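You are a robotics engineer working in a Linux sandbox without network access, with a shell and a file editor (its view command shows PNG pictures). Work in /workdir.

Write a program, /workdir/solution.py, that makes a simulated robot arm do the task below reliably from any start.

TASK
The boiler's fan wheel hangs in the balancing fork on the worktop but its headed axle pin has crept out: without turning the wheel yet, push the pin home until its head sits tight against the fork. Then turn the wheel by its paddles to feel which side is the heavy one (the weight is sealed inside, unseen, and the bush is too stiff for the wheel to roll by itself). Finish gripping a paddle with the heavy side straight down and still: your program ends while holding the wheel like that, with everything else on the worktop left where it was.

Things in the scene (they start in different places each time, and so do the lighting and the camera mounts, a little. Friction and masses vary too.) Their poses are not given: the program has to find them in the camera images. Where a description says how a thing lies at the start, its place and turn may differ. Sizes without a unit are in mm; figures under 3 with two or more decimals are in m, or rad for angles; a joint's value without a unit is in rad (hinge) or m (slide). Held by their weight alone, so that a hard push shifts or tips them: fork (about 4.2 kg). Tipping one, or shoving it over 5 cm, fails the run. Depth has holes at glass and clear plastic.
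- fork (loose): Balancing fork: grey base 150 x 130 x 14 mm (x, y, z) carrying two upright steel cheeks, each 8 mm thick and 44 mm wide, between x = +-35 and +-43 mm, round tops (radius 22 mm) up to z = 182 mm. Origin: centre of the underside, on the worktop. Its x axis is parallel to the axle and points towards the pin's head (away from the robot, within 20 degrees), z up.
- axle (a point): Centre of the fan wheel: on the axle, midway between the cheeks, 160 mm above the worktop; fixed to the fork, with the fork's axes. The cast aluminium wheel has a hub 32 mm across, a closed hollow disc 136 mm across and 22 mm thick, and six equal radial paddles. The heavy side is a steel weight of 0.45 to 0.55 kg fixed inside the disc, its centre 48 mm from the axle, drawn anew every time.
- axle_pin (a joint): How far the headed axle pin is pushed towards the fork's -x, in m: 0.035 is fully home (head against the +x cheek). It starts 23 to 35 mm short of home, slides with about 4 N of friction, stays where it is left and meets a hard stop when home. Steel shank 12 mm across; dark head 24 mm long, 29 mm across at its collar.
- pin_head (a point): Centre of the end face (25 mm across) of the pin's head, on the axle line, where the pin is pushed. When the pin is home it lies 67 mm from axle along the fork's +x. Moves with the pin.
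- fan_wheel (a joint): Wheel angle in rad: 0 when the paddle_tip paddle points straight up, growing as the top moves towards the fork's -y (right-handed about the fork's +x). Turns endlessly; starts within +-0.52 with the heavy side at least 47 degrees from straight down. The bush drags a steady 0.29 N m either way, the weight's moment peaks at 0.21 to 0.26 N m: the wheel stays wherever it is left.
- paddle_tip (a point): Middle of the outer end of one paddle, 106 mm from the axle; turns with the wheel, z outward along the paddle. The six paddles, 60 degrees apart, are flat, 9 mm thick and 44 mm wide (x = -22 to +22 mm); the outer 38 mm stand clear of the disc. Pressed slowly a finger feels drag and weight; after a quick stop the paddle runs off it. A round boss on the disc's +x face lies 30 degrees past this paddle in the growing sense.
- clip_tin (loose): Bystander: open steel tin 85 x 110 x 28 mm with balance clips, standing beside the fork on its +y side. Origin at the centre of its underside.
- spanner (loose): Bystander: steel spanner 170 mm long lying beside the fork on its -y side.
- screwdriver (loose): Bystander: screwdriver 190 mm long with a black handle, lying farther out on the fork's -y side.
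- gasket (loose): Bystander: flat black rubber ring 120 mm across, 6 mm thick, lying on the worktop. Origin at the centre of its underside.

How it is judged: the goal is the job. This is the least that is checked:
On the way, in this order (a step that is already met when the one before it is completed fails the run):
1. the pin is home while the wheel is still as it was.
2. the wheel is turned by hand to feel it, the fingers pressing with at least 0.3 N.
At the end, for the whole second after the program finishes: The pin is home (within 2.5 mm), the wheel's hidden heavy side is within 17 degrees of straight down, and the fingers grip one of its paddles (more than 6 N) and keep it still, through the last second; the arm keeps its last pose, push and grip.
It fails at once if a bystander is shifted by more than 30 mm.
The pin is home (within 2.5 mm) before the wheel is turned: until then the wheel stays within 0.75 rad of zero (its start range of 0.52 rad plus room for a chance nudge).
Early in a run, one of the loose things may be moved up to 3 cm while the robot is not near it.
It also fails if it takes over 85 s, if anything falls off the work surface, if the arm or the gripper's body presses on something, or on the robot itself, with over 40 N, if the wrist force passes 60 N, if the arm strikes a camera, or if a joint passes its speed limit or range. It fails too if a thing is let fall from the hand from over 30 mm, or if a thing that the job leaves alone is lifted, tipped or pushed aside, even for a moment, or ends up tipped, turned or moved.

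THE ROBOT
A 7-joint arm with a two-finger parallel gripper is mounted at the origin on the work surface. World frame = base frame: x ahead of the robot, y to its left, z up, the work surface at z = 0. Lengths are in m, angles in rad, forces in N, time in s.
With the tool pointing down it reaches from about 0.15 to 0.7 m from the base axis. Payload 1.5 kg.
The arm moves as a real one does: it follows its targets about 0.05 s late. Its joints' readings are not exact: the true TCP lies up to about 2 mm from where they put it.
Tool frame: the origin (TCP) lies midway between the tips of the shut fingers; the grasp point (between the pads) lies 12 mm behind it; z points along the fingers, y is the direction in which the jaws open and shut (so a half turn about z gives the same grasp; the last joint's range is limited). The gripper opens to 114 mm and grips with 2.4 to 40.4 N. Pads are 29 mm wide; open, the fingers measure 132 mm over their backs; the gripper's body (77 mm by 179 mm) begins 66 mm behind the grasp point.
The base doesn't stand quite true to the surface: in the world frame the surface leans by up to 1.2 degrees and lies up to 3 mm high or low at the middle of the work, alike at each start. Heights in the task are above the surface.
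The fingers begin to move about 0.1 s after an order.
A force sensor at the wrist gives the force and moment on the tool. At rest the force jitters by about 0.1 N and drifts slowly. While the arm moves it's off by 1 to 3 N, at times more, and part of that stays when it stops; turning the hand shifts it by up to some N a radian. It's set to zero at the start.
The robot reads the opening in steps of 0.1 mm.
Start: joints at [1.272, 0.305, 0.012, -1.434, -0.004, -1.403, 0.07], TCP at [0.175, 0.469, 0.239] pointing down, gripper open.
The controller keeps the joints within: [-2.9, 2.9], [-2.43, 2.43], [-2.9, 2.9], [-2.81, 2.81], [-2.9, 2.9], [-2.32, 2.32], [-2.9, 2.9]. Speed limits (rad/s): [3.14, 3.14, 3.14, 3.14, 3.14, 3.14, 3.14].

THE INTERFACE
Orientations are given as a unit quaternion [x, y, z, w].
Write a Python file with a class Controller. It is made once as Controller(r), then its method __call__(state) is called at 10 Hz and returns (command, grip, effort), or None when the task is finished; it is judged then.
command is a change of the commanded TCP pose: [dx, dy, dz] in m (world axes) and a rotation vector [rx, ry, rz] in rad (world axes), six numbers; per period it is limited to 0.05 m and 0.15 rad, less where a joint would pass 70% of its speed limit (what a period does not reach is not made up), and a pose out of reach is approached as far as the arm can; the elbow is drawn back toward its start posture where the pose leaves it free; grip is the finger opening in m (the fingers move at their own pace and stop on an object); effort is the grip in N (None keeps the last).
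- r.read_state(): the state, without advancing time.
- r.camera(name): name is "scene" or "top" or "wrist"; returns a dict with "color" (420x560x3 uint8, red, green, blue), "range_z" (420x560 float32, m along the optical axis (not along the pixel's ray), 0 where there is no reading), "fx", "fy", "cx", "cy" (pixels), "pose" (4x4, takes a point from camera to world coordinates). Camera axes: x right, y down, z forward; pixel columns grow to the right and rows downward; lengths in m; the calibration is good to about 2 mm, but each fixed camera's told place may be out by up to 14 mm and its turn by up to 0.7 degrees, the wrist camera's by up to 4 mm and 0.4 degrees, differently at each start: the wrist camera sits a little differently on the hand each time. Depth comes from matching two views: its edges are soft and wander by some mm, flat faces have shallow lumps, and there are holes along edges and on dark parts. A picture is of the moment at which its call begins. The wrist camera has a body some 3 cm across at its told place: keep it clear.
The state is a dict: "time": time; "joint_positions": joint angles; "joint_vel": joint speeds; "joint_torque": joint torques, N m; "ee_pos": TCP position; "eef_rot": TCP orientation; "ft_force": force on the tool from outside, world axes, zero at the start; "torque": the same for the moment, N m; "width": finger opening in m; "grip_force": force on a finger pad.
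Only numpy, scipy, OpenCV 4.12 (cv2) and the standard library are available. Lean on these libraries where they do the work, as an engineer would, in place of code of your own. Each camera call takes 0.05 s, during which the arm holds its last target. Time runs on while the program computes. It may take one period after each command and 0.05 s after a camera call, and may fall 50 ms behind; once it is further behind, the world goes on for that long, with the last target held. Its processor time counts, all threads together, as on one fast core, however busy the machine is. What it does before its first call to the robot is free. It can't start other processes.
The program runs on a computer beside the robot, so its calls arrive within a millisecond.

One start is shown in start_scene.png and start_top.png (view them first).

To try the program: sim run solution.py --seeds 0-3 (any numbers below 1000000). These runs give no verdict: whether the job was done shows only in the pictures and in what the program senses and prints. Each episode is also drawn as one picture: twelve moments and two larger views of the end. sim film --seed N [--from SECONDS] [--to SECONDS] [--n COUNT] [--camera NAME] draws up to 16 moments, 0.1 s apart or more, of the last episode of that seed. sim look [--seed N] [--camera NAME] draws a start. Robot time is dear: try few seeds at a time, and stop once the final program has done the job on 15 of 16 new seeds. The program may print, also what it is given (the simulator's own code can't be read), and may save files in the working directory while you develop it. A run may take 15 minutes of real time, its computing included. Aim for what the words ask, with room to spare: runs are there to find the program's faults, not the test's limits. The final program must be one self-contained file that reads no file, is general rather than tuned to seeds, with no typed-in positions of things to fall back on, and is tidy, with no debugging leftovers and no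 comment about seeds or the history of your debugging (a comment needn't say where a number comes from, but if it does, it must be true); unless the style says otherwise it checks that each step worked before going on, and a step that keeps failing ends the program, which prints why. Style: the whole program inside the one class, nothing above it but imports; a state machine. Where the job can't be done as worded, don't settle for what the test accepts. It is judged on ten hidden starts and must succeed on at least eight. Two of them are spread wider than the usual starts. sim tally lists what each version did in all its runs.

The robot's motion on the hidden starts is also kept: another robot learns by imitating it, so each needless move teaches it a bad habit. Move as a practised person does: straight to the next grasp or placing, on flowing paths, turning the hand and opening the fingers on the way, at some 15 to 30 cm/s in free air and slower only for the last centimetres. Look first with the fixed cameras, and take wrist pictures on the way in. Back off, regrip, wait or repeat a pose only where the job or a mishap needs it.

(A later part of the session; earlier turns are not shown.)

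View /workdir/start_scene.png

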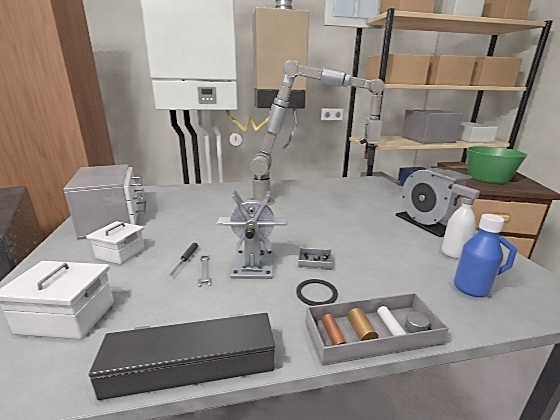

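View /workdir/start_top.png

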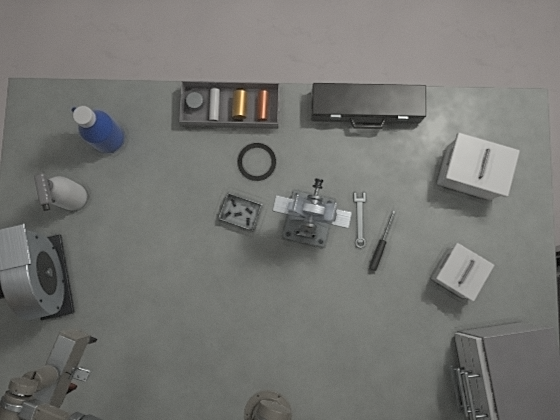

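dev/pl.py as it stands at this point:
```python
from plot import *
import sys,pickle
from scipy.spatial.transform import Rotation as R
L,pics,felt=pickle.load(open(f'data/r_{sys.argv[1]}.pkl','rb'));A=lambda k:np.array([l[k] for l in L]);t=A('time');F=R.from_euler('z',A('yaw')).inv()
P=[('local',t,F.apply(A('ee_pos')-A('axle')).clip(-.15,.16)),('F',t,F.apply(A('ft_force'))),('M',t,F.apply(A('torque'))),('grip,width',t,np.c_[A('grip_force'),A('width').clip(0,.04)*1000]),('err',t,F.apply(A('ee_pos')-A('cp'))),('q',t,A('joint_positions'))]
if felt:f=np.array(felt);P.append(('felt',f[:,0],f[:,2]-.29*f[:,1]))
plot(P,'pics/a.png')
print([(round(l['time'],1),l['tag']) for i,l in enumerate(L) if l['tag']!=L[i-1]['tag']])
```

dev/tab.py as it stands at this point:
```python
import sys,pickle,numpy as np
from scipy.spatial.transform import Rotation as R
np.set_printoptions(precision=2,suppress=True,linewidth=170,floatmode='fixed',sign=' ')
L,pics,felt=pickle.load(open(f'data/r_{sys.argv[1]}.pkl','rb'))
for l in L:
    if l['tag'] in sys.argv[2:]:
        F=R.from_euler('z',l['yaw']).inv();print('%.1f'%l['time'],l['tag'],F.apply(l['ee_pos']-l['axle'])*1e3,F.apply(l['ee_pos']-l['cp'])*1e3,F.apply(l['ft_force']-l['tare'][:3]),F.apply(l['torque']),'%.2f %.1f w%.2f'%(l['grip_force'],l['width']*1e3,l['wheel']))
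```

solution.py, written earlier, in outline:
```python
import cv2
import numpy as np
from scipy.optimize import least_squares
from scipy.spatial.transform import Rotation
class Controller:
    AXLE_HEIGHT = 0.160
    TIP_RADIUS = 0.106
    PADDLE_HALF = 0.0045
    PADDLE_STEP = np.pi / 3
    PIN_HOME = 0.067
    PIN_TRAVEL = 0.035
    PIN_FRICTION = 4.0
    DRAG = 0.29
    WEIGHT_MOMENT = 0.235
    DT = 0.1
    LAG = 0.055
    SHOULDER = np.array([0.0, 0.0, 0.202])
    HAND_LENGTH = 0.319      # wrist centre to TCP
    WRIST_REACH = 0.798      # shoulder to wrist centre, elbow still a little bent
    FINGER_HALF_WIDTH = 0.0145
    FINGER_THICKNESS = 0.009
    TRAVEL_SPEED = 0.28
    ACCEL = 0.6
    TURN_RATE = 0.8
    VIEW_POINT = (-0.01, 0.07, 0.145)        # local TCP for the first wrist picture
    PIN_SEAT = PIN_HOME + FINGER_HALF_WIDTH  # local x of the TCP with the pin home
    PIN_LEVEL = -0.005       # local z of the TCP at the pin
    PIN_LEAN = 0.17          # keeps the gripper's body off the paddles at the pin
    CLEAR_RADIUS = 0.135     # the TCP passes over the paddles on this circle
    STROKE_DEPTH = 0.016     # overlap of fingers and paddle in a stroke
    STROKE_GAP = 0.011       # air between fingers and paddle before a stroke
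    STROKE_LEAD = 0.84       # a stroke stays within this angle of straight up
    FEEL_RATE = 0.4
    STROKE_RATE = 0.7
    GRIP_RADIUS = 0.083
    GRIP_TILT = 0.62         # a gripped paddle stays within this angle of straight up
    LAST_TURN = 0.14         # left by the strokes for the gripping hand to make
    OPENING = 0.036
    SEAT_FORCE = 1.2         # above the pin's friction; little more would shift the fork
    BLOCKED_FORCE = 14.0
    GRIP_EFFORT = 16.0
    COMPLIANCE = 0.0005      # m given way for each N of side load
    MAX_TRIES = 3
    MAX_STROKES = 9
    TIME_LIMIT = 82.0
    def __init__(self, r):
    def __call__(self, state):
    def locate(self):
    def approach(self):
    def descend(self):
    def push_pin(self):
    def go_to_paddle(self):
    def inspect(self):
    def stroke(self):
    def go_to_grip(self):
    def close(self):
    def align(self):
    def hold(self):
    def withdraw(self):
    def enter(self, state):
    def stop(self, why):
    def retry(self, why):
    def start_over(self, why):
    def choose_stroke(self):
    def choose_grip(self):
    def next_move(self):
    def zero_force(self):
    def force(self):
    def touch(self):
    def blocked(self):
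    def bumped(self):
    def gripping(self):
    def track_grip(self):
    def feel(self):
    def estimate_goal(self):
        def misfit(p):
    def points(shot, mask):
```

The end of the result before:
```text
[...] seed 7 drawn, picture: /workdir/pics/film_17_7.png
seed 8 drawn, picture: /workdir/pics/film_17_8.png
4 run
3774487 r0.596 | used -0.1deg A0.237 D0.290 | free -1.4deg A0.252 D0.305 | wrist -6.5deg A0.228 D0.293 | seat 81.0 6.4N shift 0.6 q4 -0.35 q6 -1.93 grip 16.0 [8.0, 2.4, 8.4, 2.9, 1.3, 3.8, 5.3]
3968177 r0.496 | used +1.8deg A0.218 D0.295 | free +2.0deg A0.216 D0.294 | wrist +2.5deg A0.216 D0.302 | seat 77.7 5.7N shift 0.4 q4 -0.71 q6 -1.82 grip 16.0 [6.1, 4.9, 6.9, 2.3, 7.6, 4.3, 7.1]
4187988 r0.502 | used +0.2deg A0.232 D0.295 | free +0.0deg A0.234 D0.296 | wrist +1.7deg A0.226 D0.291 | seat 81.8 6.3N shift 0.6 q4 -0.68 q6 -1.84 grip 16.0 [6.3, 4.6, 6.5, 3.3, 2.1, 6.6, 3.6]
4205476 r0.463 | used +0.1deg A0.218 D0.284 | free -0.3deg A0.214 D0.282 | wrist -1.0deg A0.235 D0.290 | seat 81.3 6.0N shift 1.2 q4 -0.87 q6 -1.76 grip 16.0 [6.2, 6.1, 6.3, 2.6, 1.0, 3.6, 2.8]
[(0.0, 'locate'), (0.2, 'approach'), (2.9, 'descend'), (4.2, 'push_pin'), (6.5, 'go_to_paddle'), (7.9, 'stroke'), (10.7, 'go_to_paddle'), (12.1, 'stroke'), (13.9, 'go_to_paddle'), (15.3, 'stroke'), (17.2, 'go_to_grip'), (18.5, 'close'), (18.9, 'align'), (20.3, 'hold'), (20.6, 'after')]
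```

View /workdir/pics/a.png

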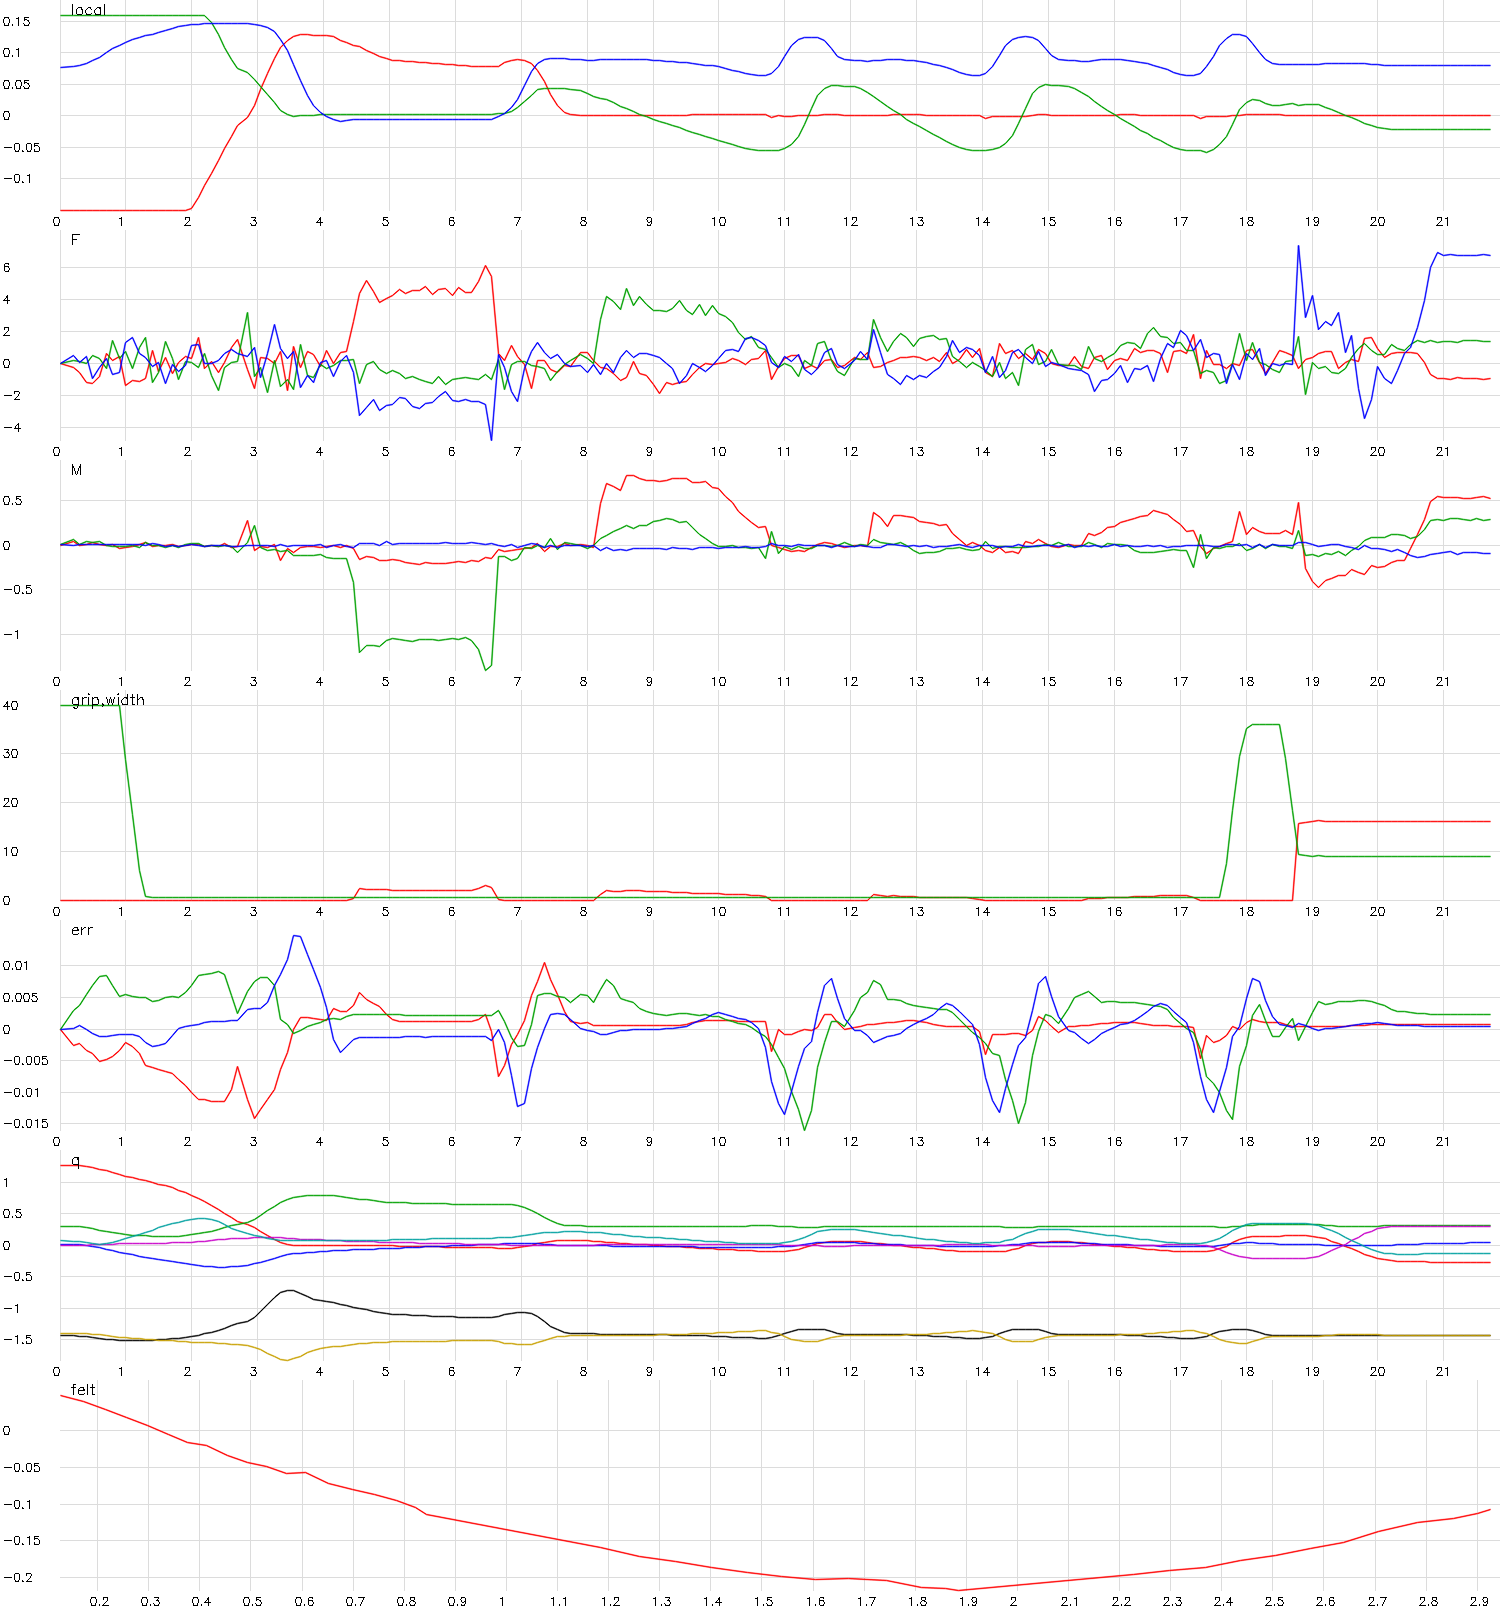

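```bash
cd /workdir; cat > dev/off.py <<'E'
import sys,glob,pickle,time,numpy as np
sys.path.insert(0,'.');from solution import *
rng=np.random.default_rng(0);bad=n=0;T=[];E=[]
for fn in glob.glob('data/r_*'):
    L,pics,_=pickle.load(open(fn,'rb'));c=pics[1];l=[l for l in L if l['tag']=='descend'][0]
    class RR:
        read_state=lambda s:c['st'];camera=lambda s,n:c
    for i in range(20):
        C=Controller(RR());a=rng.uniform(0,6.3);C.adopt(np.r_[l['axle'][:2]+.05*np.r_[np.cos(a),np.sin(a)],.16,l['yaw']+rng.uniform(-.2,.2),l['wheel']+rng.uniform(-.15,.15)])
        t=time.process_time();o=C.look_from_wrist();T.append(time.process_time()-t);n+=1
        if o is None:bad+=1
        else:E.append([np.linalg.norm(C.axle-l['axle']),abs(C.fork.as_rotvec()[2]-l['yaw']),abs(C.wrap(C.wheel-l['wheel'],np.pi/3))])
print(bad,n,np.percentile(E,[50,95,100],axis=0),np.percentile(T,[50,95,100]))
E
OMP_NUM_THREADS=1 python3 dev/off.py
cat solution.py dev/wrap.py - > dev/rev.py <<'E'
_D=Controller
class Controller(_D):
    def estimate_goal(s):
        g=super().estimate_goal()
        if s.strokes==1 and (g-s.wheel)*s.sense>2.5: g-=s.sense*2*np.pi
        return g
E
sim run dev/rev.py --seeds 1 | grep -v "fit 0.0"; python3 dev/an.py 1; python3 dev/pl.py 3828391; cp pics/a.png pics/b.png; python3 dev/tab.py 3828391 go_to_paddle stroke | sed -n 36,72p
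cat solution.py dev/wrap.py - > dev/flt.py <<'E'
_D=Controller
class Controller(_D):
    done=set()
    def blocked(s):
        n=s.state.__name__
        if n not in s.done and len(s.readings)=={'push_pin':6,'stroke':12,'align':2}.get(n):
            s.done.add(n);return True
        return super().blocked()
E
sim run dev/flt.py --seeds 7 | grep -v "fit 0.0"; python3 dev/an.py 1; python3 dev/pl.py 3774487
```

View /workdir/pics/b.png

View /workdir/pics/a.png

```text
0 180 [[1.46493744e-04 2.11516079e-03 3.70556314e-04]
 [6.63376780e-04 1.09584022e-02 2.07191027e-03]
 [1.52150830e-02 1.69095647e-01 1.47868711e-02]] [0.03530512 0.06538032 0.15498585]
seed 1: ran (22.55 s)
  peaks (forces smoothed over 0.04 s; joint_speed as a share of its limit): {'wrist_N': 7.65, 'joint_speed': 0.41}
  printed:
      fit 2.1 [0.5128 0.0729 0.1626 0.2421 0.0169] 0.98
      pin 0.09244327443070874 wheel was 0.021 now 0.017
      fit 6.8 [0.5127 0.0732 0.1629 0.2403 0.0159] 0.98
      pin 0.0641687728497588 wheel was 0.017 now 0.016
      goal -3.9156544925119867 wheel -0.834
      fit 10.7 [ 0.5129  0.0729  0.1627  0.2391 -0.8553] 0.98
      pin 0.0648279793995272 wheel was -0.834 now -0.855
      goal 2.449097002149722 wheel 0.850
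      fit 14.8 [0.5128 0.073  0.1628 0.2395 0.8332] 1.0
      pin 0.06408690738722925 wheel was 0.850 now 0.833
      goal 2.3951581823764054 wheel 1.896
    Done: pin home, holding the wheel with its heavy side down.
    key 3828391
seed 1 drawn, picture: /workdir/pics/film_18_1.png
1 run
3828391 r0.518 | used -0.4deg A0.217 D0.303 | free -0.3deg A0.216 D0.303 | wrist -2.8deg A0.254 D0.331 | seat 82.1 6.4N shift 0.2 q4 -0.57 q6 -1.89 grip 15.9 [6.8, 6.5, 7.7, 4.2, 1.0, 5.4, 5.8]
[(0.0, 'locate'), (0.1, 'approach'), (2.3, 'descend'), (3.7, 'push_pin'), (5.6, 'go_to_paddle'), (7.0, 'stroke'), (9.4, 'go_to_paddle'), (10.8, 'stroke'), (13.6, 'go_to_paddle'), (14.9, 'stroke'), (16.9, 'go_to_grip'), (18.1, 'close'), (18.6, 'align'), (19.9, 'hold'), (20.1, 'after')]
9.2 stroke [  0.01  50.09  68.79] [ 0.01 -1.12  1.75] [-0.10 -5.31  0.44] [-1.01  0.10  0.00] 1.65 0.5 w-0.76
9.2 stroke [  0.15  53.52  66.85] [ 0.15 -0.21  2.16] [ 0.01 -4.79  0.40] [-0.94  0.16  0.01] 1.58 0.5 w-0.80
9.3 stroke [  0.40  56.51  65.46] [ 0.40  1.50  2.03] [-0.61 -4.33  0.65] [-0.83  0.15  0.01] 1.49 0.5 w-0.83
9.4 go_to_paddle [  0.44  57.39  65.13] [ 0.44  2.89 -1.01] [ 0.33 -3.71  0.36] [-0.74 -0.00  0.02] 1.23 0.5 w-0.83
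9.6 go_to_paddle [-0.36 60.87 68.20] [-0.36  7.82 -5.79] [ 0.90 -0.88  0.53] [-0.28 -0.01 -0.00] 0.53 0.5 w-0.83
9.7 go_to_paddle [  0.16  66.12  76.96] [  0.16  15.52 -10.22] [ 0.53 -1.15  0.14] [-0.07  0.02 -0.00] 0.00 0.5 w-0.83
9.8 go_to_paddle [  2.25  63.28  90.40] [  2.25  15.45 -12.44] [ 0.62 -0.03  0.77] [-0.01 -0.02 -0.00] 0.00 0.5 w-0.83
9.8 go_to_paddle [   1.83   58.71  103.93] [ 1.83 10.23 -9.70] [ 0.40 -0.91  0.84] [-0.05 -0.00 -0.00] 0.00 0.5 w-0.83
9.9 go_to_paddle [   1.08   58.58  112.02] [ 1.08  4.28 -5.28] [ 0.34 -0.89  0.12] [-0.05  0.01 -0.02] 0.00 0.5 w-0.83
10.1 go_to_paddle [   1.13   64.25  113.70] [ 1.13 -0.29  0.23] [ 1.11 -0.72  1.21] [-0.04  0.03 -0.01] 0.00 0.5 w-0.83
10.2 go_to_paddle [   3.40   74.86  108.91] [ 3.40 -3.40  4.46] [ 0.59 -1.01  1.66] [-0.04 -0.01  0.01] 0.00 0.5 w-0.83
10.2 go_to_paddle [  2.41  89.06  98.80] [ 2.41 -4.48  8.01] [ 0.87 -0.53  1.19] [-0.02  0.02 -0.00] 0.00 0.5 w-0.83
10.3 go_to_paddle [   0.12  104.58   85.64] [ 0.12  3.59  9.75] [ 0.06  1.84  0.77] [ 0.25  0.10 -0.01] 0.00 0.5 w-0.83
10.4 go_to_paddle [   1.36  108.19   71.71] [ 1.36  6.64  9.10] [ 0.55 -0.55  1.56] [-0.05 -0.03  0.01] 0.00 0.5 w-0.83
10.6 go_to_paddle [   0.50  107.83   60.67] [ 0.50  6.27  6.05] [ 0.12 -0.91 -0.36] [-0.01  0.03 -0.00] 0.00 0.5 w-0.83
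10.7 go_to_paddle [ -0.07 105.84  54.67] [ 0.14  4.00  2.56] [-0.04  0.21 -1.24] [-0.00  0.01 -0.01] 0.00 0.5 w-0.86
10.8 stroke [   0.61  103.78   51.70] [ 0.61  4.59  1.56] [-0.35  1.49 -0.76] [ 0.05  0.01 -0.02] 0.00 0.5 w-0.86
10.9 stroke [  0.61  98.46  50.05] [ 0.61  4.57 -0.09] [-0.12  0.95 -0.41] [ 0.02  0.02  0.01] 0.00 0.5 w-0.86
11.0 stroke [  0.25  91.41  50.15] [ 0.25  2.98 -4.20] [-0.15 -0.31 -0.84] [-0.00  0.02 -0.01] 0.00 0.5 w-0.86
11.1 stroke [-0.20 88.47 52.18] [-0.20  5.16 -7.54] [-0.46  2.88 -3.09] [ 0.43  0.03 -0.02] 0.97 0.5 w-0.81
11.2 stroke [-0.16 83.83 57.47] [-0.16  6.00 -7.27] [-0.87  3.69 -1.44] [ 0.56  0.10 -0.00] 1.44 0.5 w-0.74
11.3 stroke [-0.07 77.19 63.91] [-0.07  5.18 -5.44] [-0.76  4.01 -0.94] [ 0.55  0.07 -0.02] 1.43 0.5 w-0.66
11.4 stroke [  0.03  69.95  69.82] [ 0.03  4.05 -3.73] [-0.18  2.76 -1.67] [ 0.53  0.06 -0.01] 1.36 0.5 w-0.57
11.5 stroke [  0.11  62.71  74.75] [ 0.11  3.22 -2.56] [-0.64  2.83 -0.70] [ 0.49  0.06 -0.00] 1.30 0.5 w-0.49
11.6 stroke [  0.19  55.51  78.84] [ 0.19  2.67 -1.77] [-1.31  3.24 -0.13] [ 0.48  0.09 -0.01] 1.28 0.5 w-0.41
11.7 stroke [  0.26  48.49  82.17] [ 0.26  2.52 -1.27] [-1.15  2.94 -0.22] [ 0.47  0.14 -0.01] 1.24 0.5 w-0.34
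11.8 stroke [  0.31  41.51  84.88] [ 0.31  2.58 -0.90] [-0.72  3.14  1.18] [ 0.44  0.19 -0.01] 1.22 0.5 w-0.27
11.9 stroke [  0.36  34.29  87.11] [ 0.36  2.56 -0.52] [-1.29  3.06  2.51] [ 0.41  0.20 -0.01] 1.14 0.5 w-0.20
12.0 stroke [  0.46  26.71  88.79] [ 0.46  2.28 -0.18] [-0.32  1.34  0.51] [ 0.31  0.14 -0.01] 0.89 0.5 w-0.13
12.1 stroke [  0.47  19.17  90.04] [ 0.47  2.12  0.25] [ 0.64  2.02 -1.47] [ 0.24  0.05  0.01] 0.66 0.5 w-0.05
12.2 stroke [  0.47  12.14  90.85] [ 0.47  1.92  0.74] [-0.04  1.84 -1.31] [ 0.19 -0.01  0.00] 0.54 0.5 w0.02
12.3 stroke [  0.45   6.09  91.16] [ 0.45  2.18  1.19] [ 0.26  1.52 -0.43] [ 0.27 -0.00  0.00] 0.64 0.5 w0.08
12.4 stroke [  0.44   0.09  90.89] [ 0.44  2.46  1.50] [ 0.04  1.22  1.02] [ 0.23  0.00  0.00] 0.65 0.5 w0.15
12.5 stroke [ 0.40 -6.35 89.84] [ 0.40  2.25  1.46] [-0.58  1.53  1.46] [ 0.18 -0.00 -0.01] 0.59 0.5 w0.22
12.6 stroke [  0.44 -12.50  88.20] [ 0.44  2.23  1.27] [-0.45  1.64  0.87] [ 0.15  0.08 -0.02] 0.56 0.5 w0.29
12.7 stroke [  0.61 -18.57  86.53] [ 0.61  2.19  1.47] [-1.42  1.12  1.04] [ 0.15  0.19 -0.00] 0.50 0.5 w0.36
12.8 stroke [  1.44 -24.22  84.67] [ 1.44  2.41  1.90] [-0.93  1.13 -0.12] [ 0.19  0.22 -0.01] 0.50 0.5 w0.42
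seed 7: ran (29.7 s)
  peaks (forces smoothed over 0.04 s; joint_speed as a share of its limit): {'wrist_N': 8.67, 'joint_speed': 0.67}
  printed:
      fit 2.5 [ 0.5739  0.1625  0.1634 -0.1863  0.3813] 0.99
      pin 0.09430482395104292 wheel was 0.409 now 0.381
    Trying again: the pin's stop was not felt where it should be.
      fit 6.2 [ 0.5735  0.1622  0.1633 -0.1822  0.3792] 0.99
      pin 0.08425724203614685 wheel was 0.381 now 0.379
      fit 10.8 [ 0.5741  0.1624  0.1629 -0.1844  0.3814] 0.98
      pin 0.06524763886612742 wheel was 0.379 now 0.381
    Trying again: the wheel does not give way.
      fit 12.9 [ 0.5741  0.1619  0.1632 -0.1917 -0.0382] 0.98
      pin 0.06382238510235211 wheel was 0.022 now -0.038
      fit 14.1 [ 0.5744  0.1622  0.1631 -0.1888 -0.0363] 0.98
      pin 0.06452888329929268 wheel was -0.038 now -0.036
      goal -1.286876937698761 wheel 0.814
      fit 18.0 [ 0.574   0.1626  0.1626 -0.1913  0.7951] 0.99
      pin 0.06518349502806779 wheel was 0.814 now 0.795
      goal -1.3771914158581333 wheel -0.839
    Trying again: the gripped wheel does not give way.
      fit 24.1 [ 0.5742  0.1619  0.1632 -0.1965 -0.8803] 0.97
      pin 0.0626487954795395 wheel was -0.834 now -0.880
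    Done: pin home, holding the wheel with its heavy side down.
    key 3774487
seed 7 drawn, picture: /workdir/pics/film_19_7.png
1 run
3774487 r0.596 | used -0.2deg A0.244 D0.288 | free -0.1deg A0.244 D0.288 | wrist +2.0deg A0.267 D0.305 | seat 81.3 6.2N shift 0.7 q4 -0.35 q6 -1.94 grip 16.0 [7.9, 7.5, 8.2, 1.9, 1.4, 4.7, 3.4]
[(0.0, 'locate'), (0.1, 'approach'), (2.7, 'descend'), (4.0, 'push_pin'), (4.6, 'approach'), (6.3, 'descend'), (7.8, 'push_pin'), (9.7, 'go_to_paddle'), (11.0, 'stroke'), (12.2, 'approach'), (13.1, 'go_to_paddle'), (14.2, 'stroke'), (16.8, 'go_to_paddle'), (18.1, 'stroke'), (20.9, 'go_to_grip'), (22.2, 'close'), (22.6, 'align'), (22.9, 'withdraw'), (23.2, 'approach'), (24.2, 'go_to_grip'), (25.3, 'close'), (25.7, 'align'), (27.0, 'hold'), (27.3, 'after')]
```

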